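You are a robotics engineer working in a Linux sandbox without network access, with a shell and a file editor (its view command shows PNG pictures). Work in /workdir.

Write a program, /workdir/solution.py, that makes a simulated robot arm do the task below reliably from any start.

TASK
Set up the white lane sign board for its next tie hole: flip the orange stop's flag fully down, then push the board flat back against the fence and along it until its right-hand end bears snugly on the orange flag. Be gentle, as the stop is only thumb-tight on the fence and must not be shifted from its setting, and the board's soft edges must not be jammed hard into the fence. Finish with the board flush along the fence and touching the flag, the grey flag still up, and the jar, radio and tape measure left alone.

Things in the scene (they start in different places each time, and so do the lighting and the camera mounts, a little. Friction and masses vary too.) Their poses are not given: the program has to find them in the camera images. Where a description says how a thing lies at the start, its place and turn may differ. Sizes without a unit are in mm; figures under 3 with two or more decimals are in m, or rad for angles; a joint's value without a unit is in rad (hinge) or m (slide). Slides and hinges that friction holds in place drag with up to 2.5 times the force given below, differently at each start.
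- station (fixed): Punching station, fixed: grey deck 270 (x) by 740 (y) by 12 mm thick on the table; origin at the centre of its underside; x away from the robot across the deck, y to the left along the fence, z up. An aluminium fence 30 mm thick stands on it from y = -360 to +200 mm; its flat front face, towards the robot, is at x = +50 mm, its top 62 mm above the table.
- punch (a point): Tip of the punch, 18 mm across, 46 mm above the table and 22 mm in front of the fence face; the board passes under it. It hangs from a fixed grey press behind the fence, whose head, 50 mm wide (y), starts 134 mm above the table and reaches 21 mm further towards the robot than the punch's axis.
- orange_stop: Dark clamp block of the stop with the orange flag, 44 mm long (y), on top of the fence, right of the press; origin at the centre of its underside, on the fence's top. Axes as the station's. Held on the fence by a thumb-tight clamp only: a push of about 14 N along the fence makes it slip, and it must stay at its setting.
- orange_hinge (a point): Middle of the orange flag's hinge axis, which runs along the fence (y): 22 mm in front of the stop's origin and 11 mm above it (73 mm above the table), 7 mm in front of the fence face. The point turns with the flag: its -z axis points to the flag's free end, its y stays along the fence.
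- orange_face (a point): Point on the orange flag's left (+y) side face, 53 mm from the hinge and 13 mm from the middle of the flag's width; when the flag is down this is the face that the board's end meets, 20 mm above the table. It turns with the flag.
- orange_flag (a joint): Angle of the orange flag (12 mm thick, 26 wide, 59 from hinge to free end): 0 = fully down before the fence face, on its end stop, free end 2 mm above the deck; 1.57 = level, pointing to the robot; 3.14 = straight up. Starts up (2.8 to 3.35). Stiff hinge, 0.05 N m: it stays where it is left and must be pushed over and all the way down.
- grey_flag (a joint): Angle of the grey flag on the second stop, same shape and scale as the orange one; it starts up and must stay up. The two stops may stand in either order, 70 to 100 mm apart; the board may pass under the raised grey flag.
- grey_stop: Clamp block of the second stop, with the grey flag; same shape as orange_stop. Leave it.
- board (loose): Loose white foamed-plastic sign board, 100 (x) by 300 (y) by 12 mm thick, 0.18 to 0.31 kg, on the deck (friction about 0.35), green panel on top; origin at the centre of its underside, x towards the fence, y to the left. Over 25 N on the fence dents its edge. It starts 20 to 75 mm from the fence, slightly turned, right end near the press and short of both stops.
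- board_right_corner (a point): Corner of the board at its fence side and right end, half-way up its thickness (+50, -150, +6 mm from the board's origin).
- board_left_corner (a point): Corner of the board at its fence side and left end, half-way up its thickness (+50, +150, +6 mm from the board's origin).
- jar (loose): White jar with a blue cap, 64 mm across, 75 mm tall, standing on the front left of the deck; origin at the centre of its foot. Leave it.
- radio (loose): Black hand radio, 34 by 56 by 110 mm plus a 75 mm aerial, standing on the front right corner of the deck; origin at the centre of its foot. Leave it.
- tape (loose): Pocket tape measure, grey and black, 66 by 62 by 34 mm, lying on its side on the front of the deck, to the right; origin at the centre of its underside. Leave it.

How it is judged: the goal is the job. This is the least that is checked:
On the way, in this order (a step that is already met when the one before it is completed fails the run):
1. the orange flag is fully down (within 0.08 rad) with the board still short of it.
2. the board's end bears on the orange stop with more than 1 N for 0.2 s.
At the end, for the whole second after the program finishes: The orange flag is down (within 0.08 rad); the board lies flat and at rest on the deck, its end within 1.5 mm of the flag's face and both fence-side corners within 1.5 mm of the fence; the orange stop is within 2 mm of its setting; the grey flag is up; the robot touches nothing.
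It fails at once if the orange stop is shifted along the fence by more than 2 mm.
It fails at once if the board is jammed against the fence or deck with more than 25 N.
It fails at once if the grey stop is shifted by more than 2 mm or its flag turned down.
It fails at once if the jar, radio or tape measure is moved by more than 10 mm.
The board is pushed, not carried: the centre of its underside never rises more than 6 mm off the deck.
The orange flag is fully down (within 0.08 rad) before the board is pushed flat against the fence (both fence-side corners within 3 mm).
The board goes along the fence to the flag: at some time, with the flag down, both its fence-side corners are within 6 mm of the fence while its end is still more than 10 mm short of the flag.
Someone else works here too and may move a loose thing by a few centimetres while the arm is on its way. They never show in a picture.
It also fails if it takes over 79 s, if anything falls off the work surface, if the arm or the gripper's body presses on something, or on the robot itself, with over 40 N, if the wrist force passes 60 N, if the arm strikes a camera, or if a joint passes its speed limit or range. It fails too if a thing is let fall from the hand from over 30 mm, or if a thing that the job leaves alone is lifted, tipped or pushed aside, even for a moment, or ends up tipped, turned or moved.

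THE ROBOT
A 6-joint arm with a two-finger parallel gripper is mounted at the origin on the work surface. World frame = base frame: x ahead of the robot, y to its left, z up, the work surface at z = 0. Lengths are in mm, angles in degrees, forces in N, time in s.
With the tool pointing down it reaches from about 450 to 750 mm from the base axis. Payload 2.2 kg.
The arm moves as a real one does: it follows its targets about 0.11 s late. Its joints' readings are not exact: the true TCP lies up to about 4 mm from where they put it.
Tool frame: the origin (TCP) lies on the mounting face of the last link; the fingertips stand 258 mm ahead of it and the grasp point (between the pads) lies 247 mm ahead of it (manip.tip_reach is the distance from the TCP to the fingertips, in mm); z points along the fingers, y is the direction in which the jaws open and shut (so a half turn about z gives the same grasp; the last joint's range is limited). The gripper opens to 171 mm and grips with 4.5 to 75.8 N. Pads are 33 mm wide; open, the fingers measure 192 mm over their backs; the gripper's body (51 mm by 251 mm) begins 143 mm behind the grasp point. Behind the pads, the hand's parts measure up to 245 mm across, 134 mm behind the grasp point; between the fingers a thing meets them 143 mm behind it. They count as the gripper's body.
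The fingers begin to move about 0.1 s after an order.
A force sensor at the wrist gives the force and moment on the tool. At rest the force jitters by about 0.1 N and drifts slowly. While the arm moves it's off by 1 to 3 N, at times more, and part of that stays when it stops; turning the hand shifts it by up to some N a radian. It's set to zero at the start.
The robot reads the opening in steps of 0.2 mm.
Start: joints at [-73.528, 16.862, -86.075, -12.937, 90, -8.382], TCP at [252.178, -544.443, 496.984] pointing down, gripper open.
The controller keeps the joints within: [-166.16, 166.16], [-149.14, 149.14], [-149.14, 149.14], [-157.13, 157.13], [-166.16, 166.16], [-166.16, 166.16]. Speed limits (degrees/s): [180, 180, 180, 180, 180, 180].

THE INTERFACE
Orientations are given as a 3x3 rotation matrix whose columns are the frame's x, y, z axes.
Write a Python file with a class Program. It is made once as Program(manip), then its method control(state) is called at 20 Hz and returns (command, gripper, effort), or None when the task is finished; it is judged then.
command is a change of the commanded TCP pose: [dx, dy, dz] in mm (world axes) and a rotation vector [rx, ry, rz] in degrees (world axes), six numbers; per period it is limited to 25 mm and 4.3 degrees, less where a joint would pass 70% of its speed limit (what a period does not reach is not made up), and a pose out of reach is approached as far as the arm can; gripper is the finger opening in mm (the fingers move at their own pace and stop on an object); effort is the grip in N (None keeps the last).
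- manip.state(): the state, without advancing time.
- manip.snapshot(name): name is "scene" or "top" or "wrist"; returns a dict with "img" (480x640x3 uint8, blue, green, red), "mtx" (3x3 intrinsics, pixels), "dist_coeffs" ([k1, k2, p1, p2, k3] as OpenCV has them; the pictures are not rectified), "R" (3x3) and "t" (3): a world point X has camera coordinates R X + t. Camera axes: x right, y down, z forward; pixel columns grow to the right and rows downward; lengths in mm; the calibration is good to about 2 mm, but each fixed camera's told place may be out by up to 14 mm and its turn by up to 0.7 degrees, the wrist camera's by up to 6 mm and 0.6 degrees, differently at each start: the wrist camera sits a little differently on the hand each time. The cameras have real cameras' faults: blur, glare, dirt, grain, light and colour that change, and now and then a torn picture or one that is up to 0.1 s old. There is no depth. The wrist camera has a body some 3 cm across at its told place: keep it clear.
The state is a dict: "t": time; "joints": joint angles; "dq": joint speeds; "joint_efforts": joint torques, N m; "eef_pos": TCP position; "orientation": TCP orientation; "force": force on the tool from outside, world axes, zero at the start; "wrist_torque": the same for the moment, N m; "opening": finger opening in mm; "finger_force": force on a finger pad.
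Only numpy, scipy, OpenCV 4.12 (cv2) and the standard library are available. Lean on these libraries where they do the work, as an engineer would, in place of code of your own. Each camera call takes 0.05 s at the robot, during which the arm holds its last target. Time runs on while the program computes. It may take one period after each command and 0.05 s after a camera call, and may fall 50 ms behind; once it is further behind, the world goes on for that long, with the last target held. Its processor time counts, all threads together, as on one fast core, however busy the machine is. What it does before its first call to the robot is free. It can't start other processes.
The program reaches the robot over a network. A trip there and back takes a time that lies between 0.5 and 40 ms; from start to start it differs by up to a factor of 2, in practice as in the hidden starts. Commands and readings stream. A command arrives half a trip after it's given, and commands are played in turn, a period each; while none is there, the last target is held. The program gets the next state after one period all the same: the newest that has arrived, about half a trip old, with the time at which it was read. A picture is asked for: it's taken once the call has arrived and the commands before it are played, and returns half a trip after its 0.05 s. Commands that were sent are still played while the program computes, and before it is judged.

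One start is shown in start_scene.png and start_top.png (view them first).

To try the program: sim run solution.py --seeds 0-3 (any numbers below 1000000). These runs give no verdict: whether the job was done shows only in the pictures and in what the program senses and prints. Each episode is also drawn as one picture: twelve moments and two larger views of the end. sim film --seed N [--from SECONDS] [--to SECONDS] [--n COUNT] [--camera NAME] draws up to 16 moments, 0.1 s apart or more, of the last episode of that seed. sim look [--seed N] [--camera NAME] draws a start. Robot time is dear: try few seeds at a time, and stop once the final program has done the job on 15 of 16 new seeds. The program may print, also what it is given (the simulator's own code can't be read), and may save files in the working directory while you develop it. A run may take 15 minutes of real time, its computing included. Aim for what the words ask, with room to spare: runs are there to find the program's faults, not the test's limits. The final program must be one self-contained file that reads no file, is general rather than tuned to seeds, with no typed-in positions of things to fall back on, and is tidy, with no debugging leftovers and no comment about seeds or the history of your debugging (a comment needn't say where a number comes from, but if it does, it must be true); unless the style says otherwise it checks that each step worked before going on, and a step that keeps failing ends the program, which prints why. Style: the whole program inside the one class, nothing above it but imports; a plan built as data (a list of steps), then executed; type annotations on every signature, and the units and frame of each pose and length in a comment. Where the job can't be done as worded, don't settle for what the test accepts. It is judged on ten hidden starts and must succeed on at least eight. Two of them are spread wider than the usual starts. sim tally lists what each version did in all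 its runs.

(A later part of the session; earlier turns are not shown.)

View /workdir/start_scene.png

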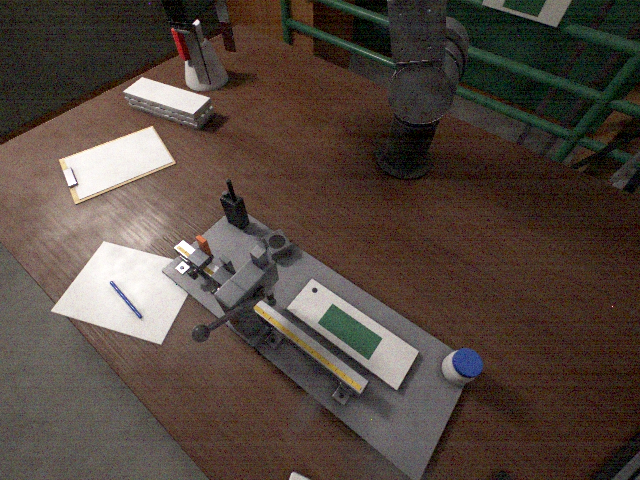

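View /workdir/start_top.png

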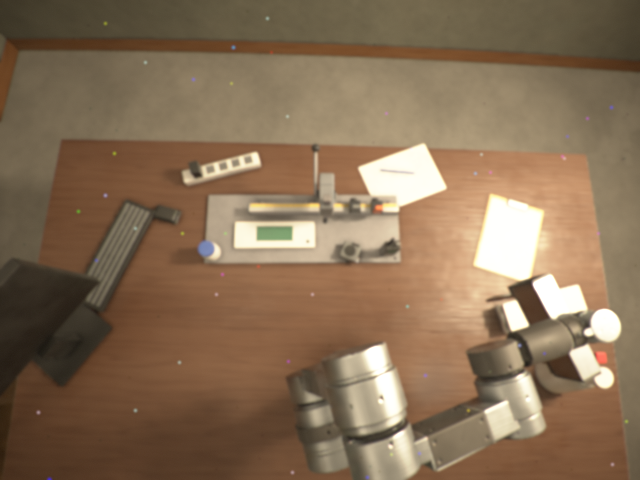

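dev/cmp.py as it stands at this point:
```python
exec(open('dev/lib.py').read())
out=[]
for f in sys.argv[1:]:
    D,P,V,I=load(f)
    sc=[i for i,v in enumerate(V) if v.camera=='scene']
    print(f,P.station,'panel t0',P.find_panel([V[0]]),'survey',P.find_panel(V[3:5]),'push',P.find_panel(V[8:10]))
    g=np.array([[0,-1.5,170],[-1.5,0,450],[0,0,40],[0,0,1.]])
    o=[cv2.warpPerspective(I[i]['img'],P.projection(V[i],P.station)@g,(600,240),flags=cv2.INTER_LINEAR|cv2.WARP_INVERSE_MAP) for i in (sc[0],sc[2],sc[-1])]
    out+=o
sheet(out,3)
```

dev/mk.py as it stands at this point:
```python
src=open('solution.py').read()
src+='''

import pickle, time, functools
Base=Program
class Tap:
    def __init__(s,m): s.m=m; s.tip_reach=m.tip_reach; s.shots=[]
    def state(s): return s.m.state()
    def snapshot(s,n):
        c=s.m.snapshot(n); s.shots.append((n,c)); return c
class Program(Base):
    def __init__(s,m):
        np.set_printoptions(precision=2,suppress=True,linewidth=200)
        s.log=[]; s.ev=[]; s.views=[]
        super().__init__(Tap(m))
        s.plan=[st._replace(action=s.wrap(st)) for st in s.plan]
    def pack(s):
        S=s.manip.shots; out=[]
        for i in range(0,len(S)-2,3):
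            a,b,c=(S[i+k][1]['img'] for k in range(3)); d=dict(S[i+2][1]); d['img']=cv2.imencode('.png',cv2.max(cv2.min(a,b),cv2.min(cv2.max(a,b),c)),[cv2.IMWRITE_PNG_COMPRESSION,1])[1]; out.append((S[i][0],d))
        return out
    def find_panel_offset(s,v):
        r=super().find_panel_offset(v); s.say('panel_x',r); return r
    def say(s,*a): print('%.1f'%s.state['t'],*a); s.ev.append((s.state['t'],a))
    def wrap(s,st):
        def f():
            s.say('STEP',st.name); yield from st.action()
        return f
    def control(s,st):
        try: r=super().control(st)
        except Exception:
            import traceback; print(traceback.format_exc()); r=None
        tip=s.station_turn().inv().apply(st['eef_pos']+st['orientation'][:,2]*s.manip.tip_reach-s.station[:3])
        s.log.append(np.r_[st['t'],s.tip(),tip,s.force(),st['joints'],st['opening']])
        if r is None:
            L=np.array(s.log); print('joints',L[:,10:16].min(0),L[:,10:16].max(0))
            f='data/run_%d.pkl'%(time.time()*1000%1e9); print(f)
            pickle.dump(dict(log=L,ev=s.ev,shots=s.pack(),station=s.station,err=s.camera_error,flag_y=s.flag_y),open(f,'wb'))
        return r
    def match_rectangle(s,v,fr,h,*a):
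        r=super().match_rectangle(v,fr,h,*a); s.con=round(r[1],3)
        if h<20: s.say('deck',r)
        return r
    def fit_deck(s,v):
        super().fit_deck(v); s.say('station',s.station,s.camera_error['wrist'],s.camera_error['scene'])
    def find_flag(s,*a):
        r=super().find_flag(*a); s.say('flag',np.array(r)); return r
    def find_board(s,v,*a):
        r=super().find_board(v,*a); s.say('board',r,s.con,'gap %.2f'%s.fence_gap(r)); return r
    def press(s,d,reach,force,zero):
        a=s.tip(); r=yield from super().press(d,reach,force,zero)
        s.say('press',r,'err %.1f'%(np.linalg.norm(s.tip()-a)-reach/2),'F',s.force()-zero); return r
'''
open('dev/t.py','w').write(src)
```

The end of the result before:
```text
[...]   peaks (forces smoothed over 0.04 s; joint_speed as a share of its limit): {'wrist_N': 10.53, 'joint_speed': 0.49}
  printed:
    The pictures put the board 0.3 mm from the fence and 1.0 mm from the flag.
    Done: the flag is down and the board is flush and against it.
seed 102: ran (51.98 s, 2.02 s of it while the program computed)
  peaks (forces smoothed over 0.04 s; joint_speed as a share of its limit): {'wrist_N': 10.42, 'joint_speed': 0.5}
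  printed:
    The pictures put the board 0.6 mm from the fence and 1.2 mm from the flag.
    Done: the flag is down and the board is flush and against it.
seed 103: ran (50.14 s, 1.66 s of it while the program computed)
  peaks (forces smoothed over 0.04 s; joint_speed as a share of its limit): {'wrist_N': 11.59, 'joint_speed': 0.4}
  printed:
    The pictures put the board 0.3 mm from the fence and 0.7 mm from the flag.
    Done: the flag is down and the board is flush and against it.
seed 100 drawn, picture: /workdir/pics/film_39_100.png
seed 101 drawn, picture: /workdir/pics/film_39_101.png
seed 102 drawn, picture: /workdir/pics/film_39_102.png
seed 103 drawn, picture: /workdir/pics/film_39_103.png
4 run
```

```bash
cd /workdir; cat > dev/ends.py <<'E'
exec(open('dev/lib.py').read())
o=[]
for f in sys.argv[1:]:
    im=cv2.imread(f); a=cv2.resize(im[675:1125,230:600],None,fx=1.3,fy=1.3,interpolation=cv2.INTER_CUBIC)
    b=cv2.resize(np.hstack([im[55:215,55:255],im[505:665,955:1155]]),(a.shape[1],193),interpolation=cv2.INTER_CUBIC)
    cv2.putText(a,f[-7:-4],(5,20),0,.7,(0,255,255),2); o.append(np.vstack([a,b]))
sheet(o,4)
E
python3 dev/ends.py pics/film_39_10*.png
```

View /workdir/pics/show.png

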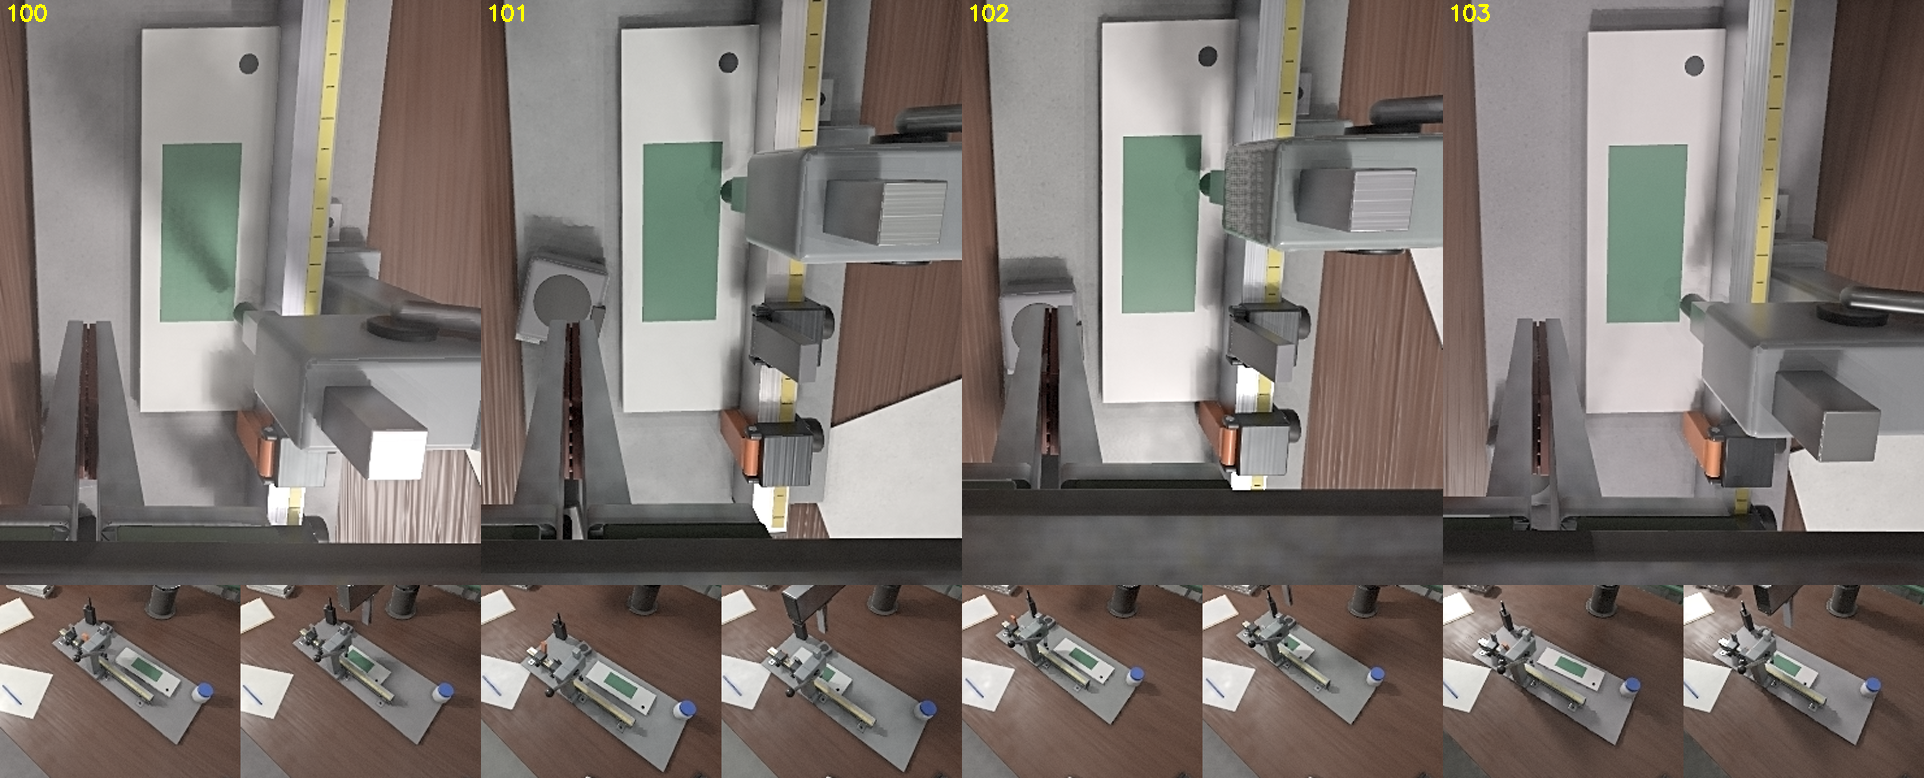

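```bash
cd /workdir; sim run solution.py --seeds 104-109 | grep -v drawn; sim run solution.py --seeds 110-115 | grep -v drawn; ls pics | grep film_4
```

```text
seed 104: ran (49.83 s, 1.82 s of it while the program computed)
  peaks (forces smoothed over 0.04 s; joint_speed as a share of its limit): {'wrist_N': 10.04, 'joint_speed': 0.48}
  printed:
    The pictures put the board -0.0 mm from the fence and -0.2 mm from the flag.
    Done: the flag is down and the board is flush and against it.
seed 105: ran (52.92 s, 1.79 s of it while the program computed)
  peaks (forces smoothed over 0.04 s; joint_speed as a share of its limit): {'wrist_N': 10.68, 'joint_speed': 0.49}
  printed:
    The pictures put the board 0.2 mm from the fence and 0.3 mm from the flag.
    Done: the flag is down and the board is flush and against it.
seed 106: ran (51.09 s, 1.98 s of it while the program computed)
  peaks (forces smoothed over 0.04 s; joint_speed as a share of its limit): {'wrist_N': 11.83, 'joint_speed': 0.45}
  printed:
    The pictures put the board 0.0 mm from the fence and -0.4 mm from the flag.
    Done: the flag is down and the board is flush and against it.
seed 107: ran (51.78 s, 1.96 s of it while the program computed)
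  peaks (forces smoothed over 0.04 s; joint_speed as a share of its limit): {'wrist_N': 10.99, 'joint_speed': 0.51}
  printed:
    The pictures put the board 1.2 mm from the fence and 1.8 mm from the flag.
    Done: the flag is down and the board is flush and against it.
seed 108: ran (51.66 s, 1.35 s of it while the program computed)
  peaks (forces smoothed over 0.04 s; joint_speed as a share of its limit): {'wrist_N': 12.82, 'joint_speed': 0.51}
  printed:
    The pictures put the board 0.5 mm from the fence and 1.8 mm from the flag.
    Done: the flag is down and the board is flush and against it.
seed 109: ran (50.19 s, 1.47 s of it while the program computed)
  peaks (forces smoothed over 0.04 s; joint_speed as a share of its limit): {'wrist_N': 12.27, 'joint_speed': 0.45}
  printed:
    The pictures put the board 0.1 mm from the fence and 1.7 mm from the flag.
    Done: the flag is down and the board is flush and against it.
6 run
seed 110: ran (50.24 s, 2.26 s of it while the program computed)
  peaks (forces smoothed over 0.04 s; joint_speed as a share of its limit): {'wrist_N': 12.47, 'joint_speed': 0.45}
  printed:
    The pictures put the board 0.3 mm from the fence and 1.4 mm from the flag.
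    Done: the flag is down and the board is flush and against it.
seed 111: ran (48.66 s, 1.7 s of it while the program computed)
  peaks (forces smoothed over 0.04 s; joint_speed as a share of its limit): {'wrist_N': 13.78, 'joint_speed': 0.37}
  printed:
    The pictures put the board 0.9 mm from the fence and 1.2 mm from the flag.
    Done: the flag is down and the board is flush and against it.
seed 112: ran (13.72 s, 1.87 s of it while the program computed)
  peaks (forces smoothed over 0.04 s; joint_speed as a share of its limit): {'wrist_N': 2.89, 'joint_speed': 0.37}
  printed:
    Step 'flip flag' failed: the place is out of the arm's reach.
    Step 'flip flag' failed: the place is out of the arm's reach.
    Step 'flip flag' failed: the place is out of the arm's reach.
    Stopped: 'flip flag' failed 3 times.
seed 113: ran (52.72 s, 2.08 s of it while the program computed)
  peaks (forces smoothed over 0.04 s; joint_speed as a share of its limit): {'wrist_N': 10.59, 'joint_speed': 0.49}
  printed:
    The pictures put the board 0.3 mm from the fence and 0.9 mm from the flag.
    Done: the flag is down and the board is flush and against it.
seed 114: ran (49.41 s, 1.64 s of it while the program computed)
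  peaks (forces smoothed over 0.04 s; joint_speed as a share of its limit): {'wrist_N': 12.26, 'joint_speed': 0.37}
  printed:
    The pictures put the board 1.0 mm from the fence and 0.5 mm from the flag.
    Done: the flag is down and the board is flush and against it.
seed 115: stopped at 31.10 s: the force at the wrist passed 60 N (31.1 s, 1.4 s of it while the program computed)
  peaks (forces smoothed over 0.04 s; joint_speed as a share of its limit): {'wrist_N': 63.05, 'joint_speed': 0.5}
6 run
film_45_104.png
film_45_105.png
film_45_106.png
film_45_107.png
film_45_108.png
film_45_109.png
```

```bash
cd /workdir; ls -t pics | head -8; sim film --seed 115 --from 26 --to 31.1 --n 12 --camera scene;  sim film --seed 115 --from 27 --to 31.1 --n 12 --camera wrist; sim film --seed 112 --from 0 --to 13 --n 4 --camera top
```

```text
film_51_115.png
film_51_114.png
film_51_113.png
film_51_112.png
film_51_111.png
film_51_110.png
film_45_109.png
film_45_108.png
picture: /workdir/pics/part_2_115.png
picture: /workdir/pics/part_3_115.png
picture: /workdir/pics/part_4_112.png
```

View /workdir/pics/film_51_115.png

View /workdir/pics/part_3_115.png

View /workdir/pics/film_51_112.png

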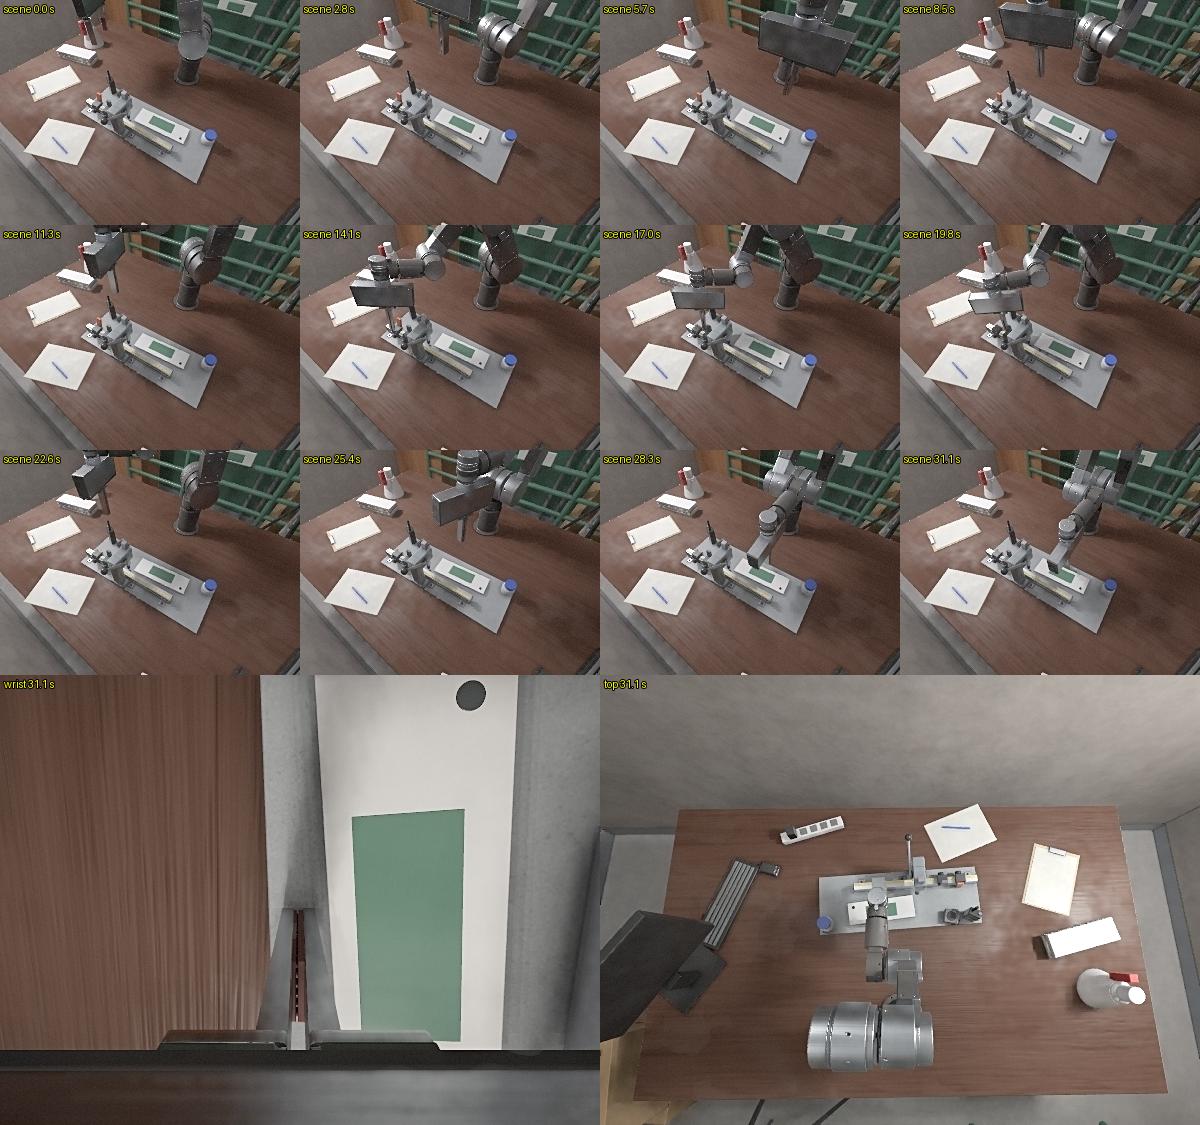

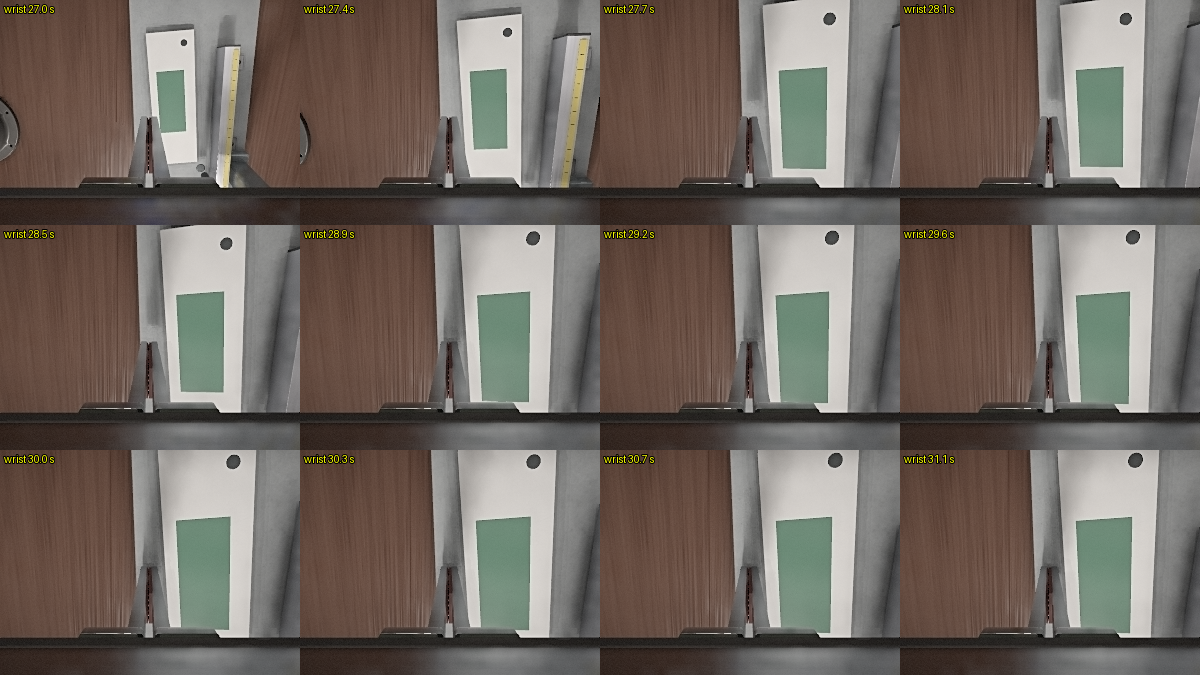

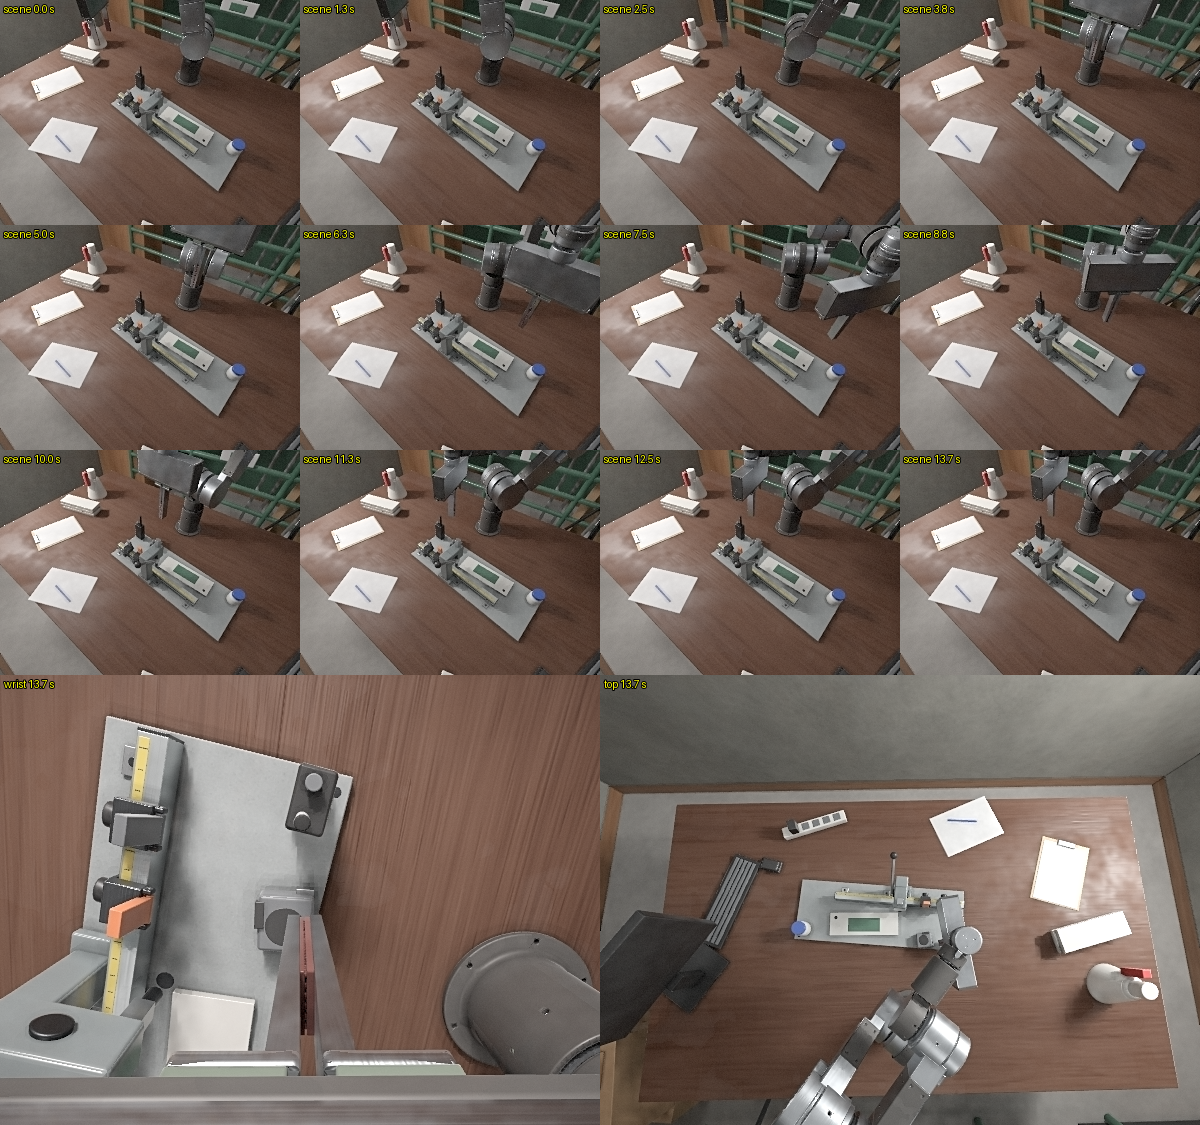

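```bash
cd /workdir; rm data/run_*; python3 - <<'E'
m=open('dev/mk.py').read()
m=m.replace("        if r is None:\n","        if np.linalg.norm(st['force'])>18: print('HARD',st['t']); r=None\n        if r is None:\n")
m=m.replace("    def find_panel_offset(","""    def adopt_reading(s):
        a=s.tip_target.copy(); super().adopt_reading()
        if s.log and np.linalg.norm(a-s.tip_target)>1.2: s.say('adopt',s.tip_target-a,'dq',abs(s.state['dq']).max().round(2))
    def find_panel_offset(""")
open('dev/mk.py','w').write(m)
E
python3 dev/mk.py; sim run dev/t.py --seeds 112,115;  python3 - <<'E'
exec(open('dev/lib.py').read())
for f in glob.glob('data/run_*'):
    L=pickle.load(open(f,'rb'))['log']
    if L[-1,0]>20:
        for l in L[(L[:,0]>26)&(L[:,0]<32)][::2]: print(l[:16])
E
```

```text
seed 112: ran (13.77 s, 1.93 s of it while the program computed)
  peaks (forces smoothed over 0.04 s; joint_speed as a share of its limit): {'wrist_N': 2.89, 'joint_speed': 0.37}
  printed:
    0.0 STEP find station
    0.0 deck (array([428., 118.,  -6.]), 0.062443364411592484)
    0.0 STEP survey
    0.0 deck (array([428., 118.,  -6.]), 0.062443364411592484)
    4.4 adopt [ 4.19 -2.87  6.25] dq 0.29
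    4.4 deck (array([428., 112.,  -6.]), 0.051092381278673805)
    11.9 station [419.41 111.68   0.22  -6.07] [-0.76  1.21  2.09  0.28  0.57 -1.45  1.42] [-0.53  5.7  -8.93 -0.05 -0.56 -0.27  0.01]
    11.9 flag [-193.  190.]
    11.9 panel_x -4.0
    11.9 STEP flip flag
    Step 'flip flag' failed: the place is out of the arm's reach.
    11.9 STEP flip flag
    Step 'flip flag' failed: the place is out of the arm's reach.
    11.9 STEP flip flag
    Step 'flip flag' failed: the place is out of the arm's reach.
    Stopped: 'flip flag' failed 3 times.
    joints [ -73.53  -41.44 -133.94  -12.82   89.63  -30.71] [ 33.28  16.86 -86.66  21.47  90.14  41.38]
    data/run_220819912.pkl
seed 115: ran (52.6 s, 1.79 s of it while the program computed)
  peaks (forces smoothed over 0.04 s; joint_speed as a share of its limit): {'wrist_N': 11.09, 'joint_speed': 0.5}
  printed:
    0.0 STEP find station
    0.0 deck (array([506.,  -2.,   4.]), 0.05375126004219055)
    0.0 STEP survey
    0.0 deck (array([506.,  -2.,   4.]), 0.05375126004219055)
    3.7 adopt [ 4.23 -2.09  6.22] dq 0.33
    3.7 deck (array([506.,  -2.,   4.]), 0.05778038501739502)
    11.2 station [503.99  -0.31  -0.4    3.24] [-3.04 -3.42  9.87  0.39  0.22 -0.97  1.84] [-3.26 -4.15 -5.04  0.18 -0.67 -0.22 -0.04]
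    11.2 flag [-279.  168.]
    11.2 panel_x -4.0
    11.2 STEP flip flag
    18.8 press [  20.42 -282.47   31.  ] err 2.5 F [-9.6   2.33  2.77]
    19.1 STEP feel deck
    22.3 press [   0.   -279.     10.69] err 1.3 F [-2.34  1.9   6.16]
    22.3 STEP check flag
    24.8 flag [-278.    0.]
    24.8 STEP push to fence
    28.2 board [-42.43  84.93   3.51] 0.071 gap 51.70
    29.9 board [-41.5   84.67   3.62] 0.072 gap 51.08
    32.1 press None err 2.6 F [-0.21  0.12  0.43]
    35.8 press [-60.37  80.49  16.51] err 0.1 F [-8.56 -0.05  7.35]
    36.5 STEP check seat
    37.1 adopt [-1.2  -0.03 -1.26] dq 0.25
    37.1 board [ 1.78 82.61 -0.01] 0.069 gap -1.75
    37.1 STEP slide to flag
    38.8 board [ 1.62 81.64  0.07] 0.035 gap 0.34
    40.8 press None err 2.6 F [-0.05 -0.02 -0.03]
    47.0 press [-16.77  49.53  14.69] err 1.5 F [-2.19  6.35  2.41]
    48.4 STEP check board
    50.6 board [   1.42 -114.91    0.13] 0.055 gap 0.68
    The pictures put the board 0.7 mm from the fence and 0.6 mm from the flag.
    Done: the flag is down and the board is flush and against it.
    joints [ -73.53  -21.2  -136.61  -70.02   89.19 -124.44] [ 19.37  38.86 -86.66  17.27  97.06 102.8 ]
    data/run_220881675.pkl
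seed 112 drawn, picture: /workdir/pics/film_53_112.png
seed 115 drawn, picture: /workdir/pics/film_53_115.png
2 run
[  26.03 -108.68 -145.39  224.92 -109.22 -181.55  226.49   -0.3     0.01    0.87  -36.15  -10.98 -118.26  -17.51   89.99  -21.45]
[  26.13 -107.98 -126.4   224.92 -108.46 -162.55  226.61   -0.56    0.28    0.31  -34.12  -12.61 -119.5   -17.13   90.    -26.99]
[  26.23 -107.28 -107.42  224.93 -107.72 -143.55  226.7     0.27    0.34    0.52  -32.01  -14.13 -120.61  -16.74   90.    -32.44]
[  26.33 -106.58  -88.44  224.94 -107.01 -124.51  226.73   -0.96   -1.11    0.1   -29.8   -15.51 -121.59  -16.34   90.    -37.8 ]
[  26.43 -105.88  -69.46  224.94 -106.29 -105.53  226.82   -0.97   -0.03   -0.21  -27.51  -16.75 -122.43  -15.95   90.    -43.08]
[  26.53 -105.18  -50.48  224.95 -105.56  -86.5   226.86    1.18   -0.75   -1.51  -25.13  -17.83 -123.14  -15.59   90.    -48.27]
[  26.63 -104.48  -31.5   224.96 -104.81  -67.51  226.94   -0.17   -0.44   -0.43  -22.67  -18.74 -123.72  -15.27   90.    -53.38]
[  26.73 -103.78  -12.52  224.96 -104.11  -48.48  226.96   -0.28   -0.81    0.05  -20.15  -19.47 -124.18  -15.     90.    -58.42]
[  26.83 -103.08    6.46  224.97 -103.4   -29.49  227.01   -0.11   -0.6     0.03  -17.56  -20.02 -124.51  -14.79   90.    -63.41]
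[  26.93 -102.38   25.45  224.98 -102.69  -10.48  227.01    0.93    1.39   -0.15  -14.92  -20.38 -124.73  -14.65   90.    -68.33]
[  27.03 -101.73   43.19  224.98 -101.97    8.59  227.02    0.04    1.37    0.31  -12.22  -20.53 -124.82  -14.6    90.01  -73.21]
[  27.13 -101.17   58.33  224.99 -101.49   27.44  227.     -0.15    0.31    0.18   -9.54  -20.53 -124.82  -14.59   90.01  -78.  ]
[  27.23 -100.71   70.68  224.99 -101.74   45.01  226.36    0.13    0.12    0.84   -7.04  -20.38 -124.78  -14.59   90.02  -82.36]
[  27.33 -100.37   80.08  225.   -101.3    59.78  226.27   -0.04   -0.15    1.78   -4.9   -20.07 -124.59  -14.69   90.03  -86.09]
[  27.43 -100.13   86.41  225.   -100.87   71.72  226.27    0.2     0.25    0.14   -3.17  -19.74 -124.38  -14.82   90.02  -89.11]
[  27.53 -100.01   89.6   225.   -100.57   80.67  226.23    0.26   -0.28    0.46   -1.88  -19.43 -124.2   -14.93   90.02  -91.38]
[  27.63 -100.     90.    225.   -100.32   86.58  226.18    0.47    0.08   -0.03   -1.03  -19.19 -124.05  -15.01   90.02  -92.88]
[  27.73 -100.     90.    225.   -100.16   89.23  225.8     0.41   -0.17    0.18   -0.64  -18.99 -123.95  -15.05   90.02  -93.57]
[  27.83 -100.     90.    225.   -100.17   89.6   225.42    0.5    -0.07   -0.14   -0.58  -18.9  -123.92  -15.05   90.01  -93.74]
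[  27.93 -100.     90.    225.   -100.1    89.58  225.29    0.36   -0.07   -0.02   -0.58  -18.86 -123.91  -15.06   90.01  -93.78]
[  28.62 -100.81   89.23  216.45 -100.04   89.84  225.14    0.13   -0.33   -0.04   -0.55  -18.8  -123.88  -15.06   90.01  -93.78]
[  28.72 -103.01   87.85  191.83  -99.09   89.84  225.11    0.34    0.2     1.04   -0.54  -18.71 -123.92  -15.31   90.01  -93.79]
[  28.82 -105.53   86.28  163.69  -97.62   89.59  216.24    0.44    1.31    3.52   -0.55  -17.64 -124.89  -17.12   90.    -93.86]
[  28.92 -108.04   84.71  135.55 -101.16   88.28  189.91   -0.65    0.02   -0.24   -0.68  -14.81 -127.14  -20.44   89.88  -93.99]
[  29.02 -110.56   83.14  107.42 -105.     86.78  160.18    0.82    0.05   -0.64   -0.83  -11.01 -129.37  -24.48   89.76  -94.13]
[  29.12 -113.07   81.57   79.28 -107.22   85.18  132.03    0.74    1.37    0.52   -0.98   -6.69 -131.13  -28.87   89.62  -94.27]
[  29.22 -114.6    80.61   62.21 -109.52   83.58  103.89    0.33    0.58    0.84   -1.12   -1.82 -132.47  -33.38   89.47  -94.4 ]
[  29.32 -114.79   80.49   60.   -113.13   82.04   76.5    -0.06    0.61   -2.12   -1.27    3.23 -133.35  -37.49   89.33  -94.51]
[  29.42 -114.79   80.49   60.   -117.36   81.33   59.54    0.11   -0.42   -3.04   -1.36    6.34 -133.74  -39.65   89.25  -94.56]
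[  29.52 -114.79   80.49   60.   -115.53   81.08   58.59    0.18   -0.84   -0.67   -1.35    6.74 -133.73  -40.24   89.23  -94.58]
[  29.62 -114.79   80.49   60.   -113.51   80.85   60.71    0.46   -0.     -0.11   -1.35    6.48 -133.73  -40.37   89.21  -94.58]
[  30.32 -114.23   80.6    53.12 -114.54   80.57   60.17    0.58    0.04   -0.17   -1.39    6.46 -133.85  -40.38   89.2   -94.58]
[  30.42 -114.49   80.55   41.12 -114.05   80.63   59.43    0.09   -0.02    0.54   -1.38    6.65 -133.92  -40.72   89.2   -94.58]
[  30.52 -114.75   80.5    29.51 -112.65   80.39   52.11    0.33   -0.34    1.31   -1.39    8.25 -134.49  -43.09   89.19  -94.58]
[  30.62 -114.79   80.49   27.38 -115.02   80.5    38.83   -0.28   -1.09    0.66   -1.41   10.79 -135.34  -46.09   89.19  -94.58]
[  30.72 -114.79   80.49   26.94 -117.35   80.44   27.62    1.01   -0.69   -1.46   -1.44   13.02 -135.94  -48.53   89.19  -94.58]
[  30.82 -114.79   80.49   26.44 -117.4    80.54   25.13   -0.04   -0.12   -1.23   -1.43   13.57 -136.07  -49.22   89.19  -94.58]
[  30.92 -114.79   80.49   26.15 -115.     80.31   26.33    0.69    0.12    0.29   -1.43   13.55 -136.04  -49.55   89.19  -94.58]
[  31.02 -114.79   80.49   25.8  -114.67   80.3    26.48    0.54   -0.14    0.42   -1.43   13.55 -136.07  -49.64   89.19  -94.58]
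[  31.12 -114.79   80.49   25.46 -114.58   80.31   26.24    0.47   -0.25    0.02   -1.43   13.62 -136.1   -49.76   89.19  -94.58]
[  31.22 -114.79   80.49   25.13 -115.09   80.35   25.48    0.45    0.12    0.03   -1.43   13.73 -136.14  -49.85   89.19  -94.58]
[  31.32 -114.79   80.49   24.78 -115.3    80.35   24.89    0.39    0.11    0.07   -1.43   13.84 -136.16  -49.95   89.19  -94.58]
[  31.42 -114.79   80.49   24.44 -115.39   80.37   24.44    0.47    0.12    0.03   -1.43   13.94 -136.19  -50.05   89.19  -94.58]
[  31.52 -114.79   80.49   24.09 -115.45   80.36   24.02    0.43    0.06    0.13   -1.43   14.03 -136.21  -50.14   89.19  -94.58]
[  31.62 -114.79   80.49   23.76 -115.44   80.35   23.67    0.43    0.09   -0.11   -1.43   14.11 -136.22  -50.25   89.19  -94.58]
[  31.72 -114.79   80.49   23.43 -115.51   80.38   23.28    0.29   -0.09    0.06   -1.43   14.19 -136.24  -50.34   89.19  -94.58]
[  31.82 -114.79   80.49   23.08 -115.52   80.37   22.94    0.48    0.05    0.02   -1.43   14.27 -136.26  -50.43   89.19  -94.58]
[  31.92 -114.79   80.49   22.73 -115.51   80.38   22.61    0.23   -0.02    0.1    -1.43   14.34 -136.28  -50.53   89.19  -94.58]
```

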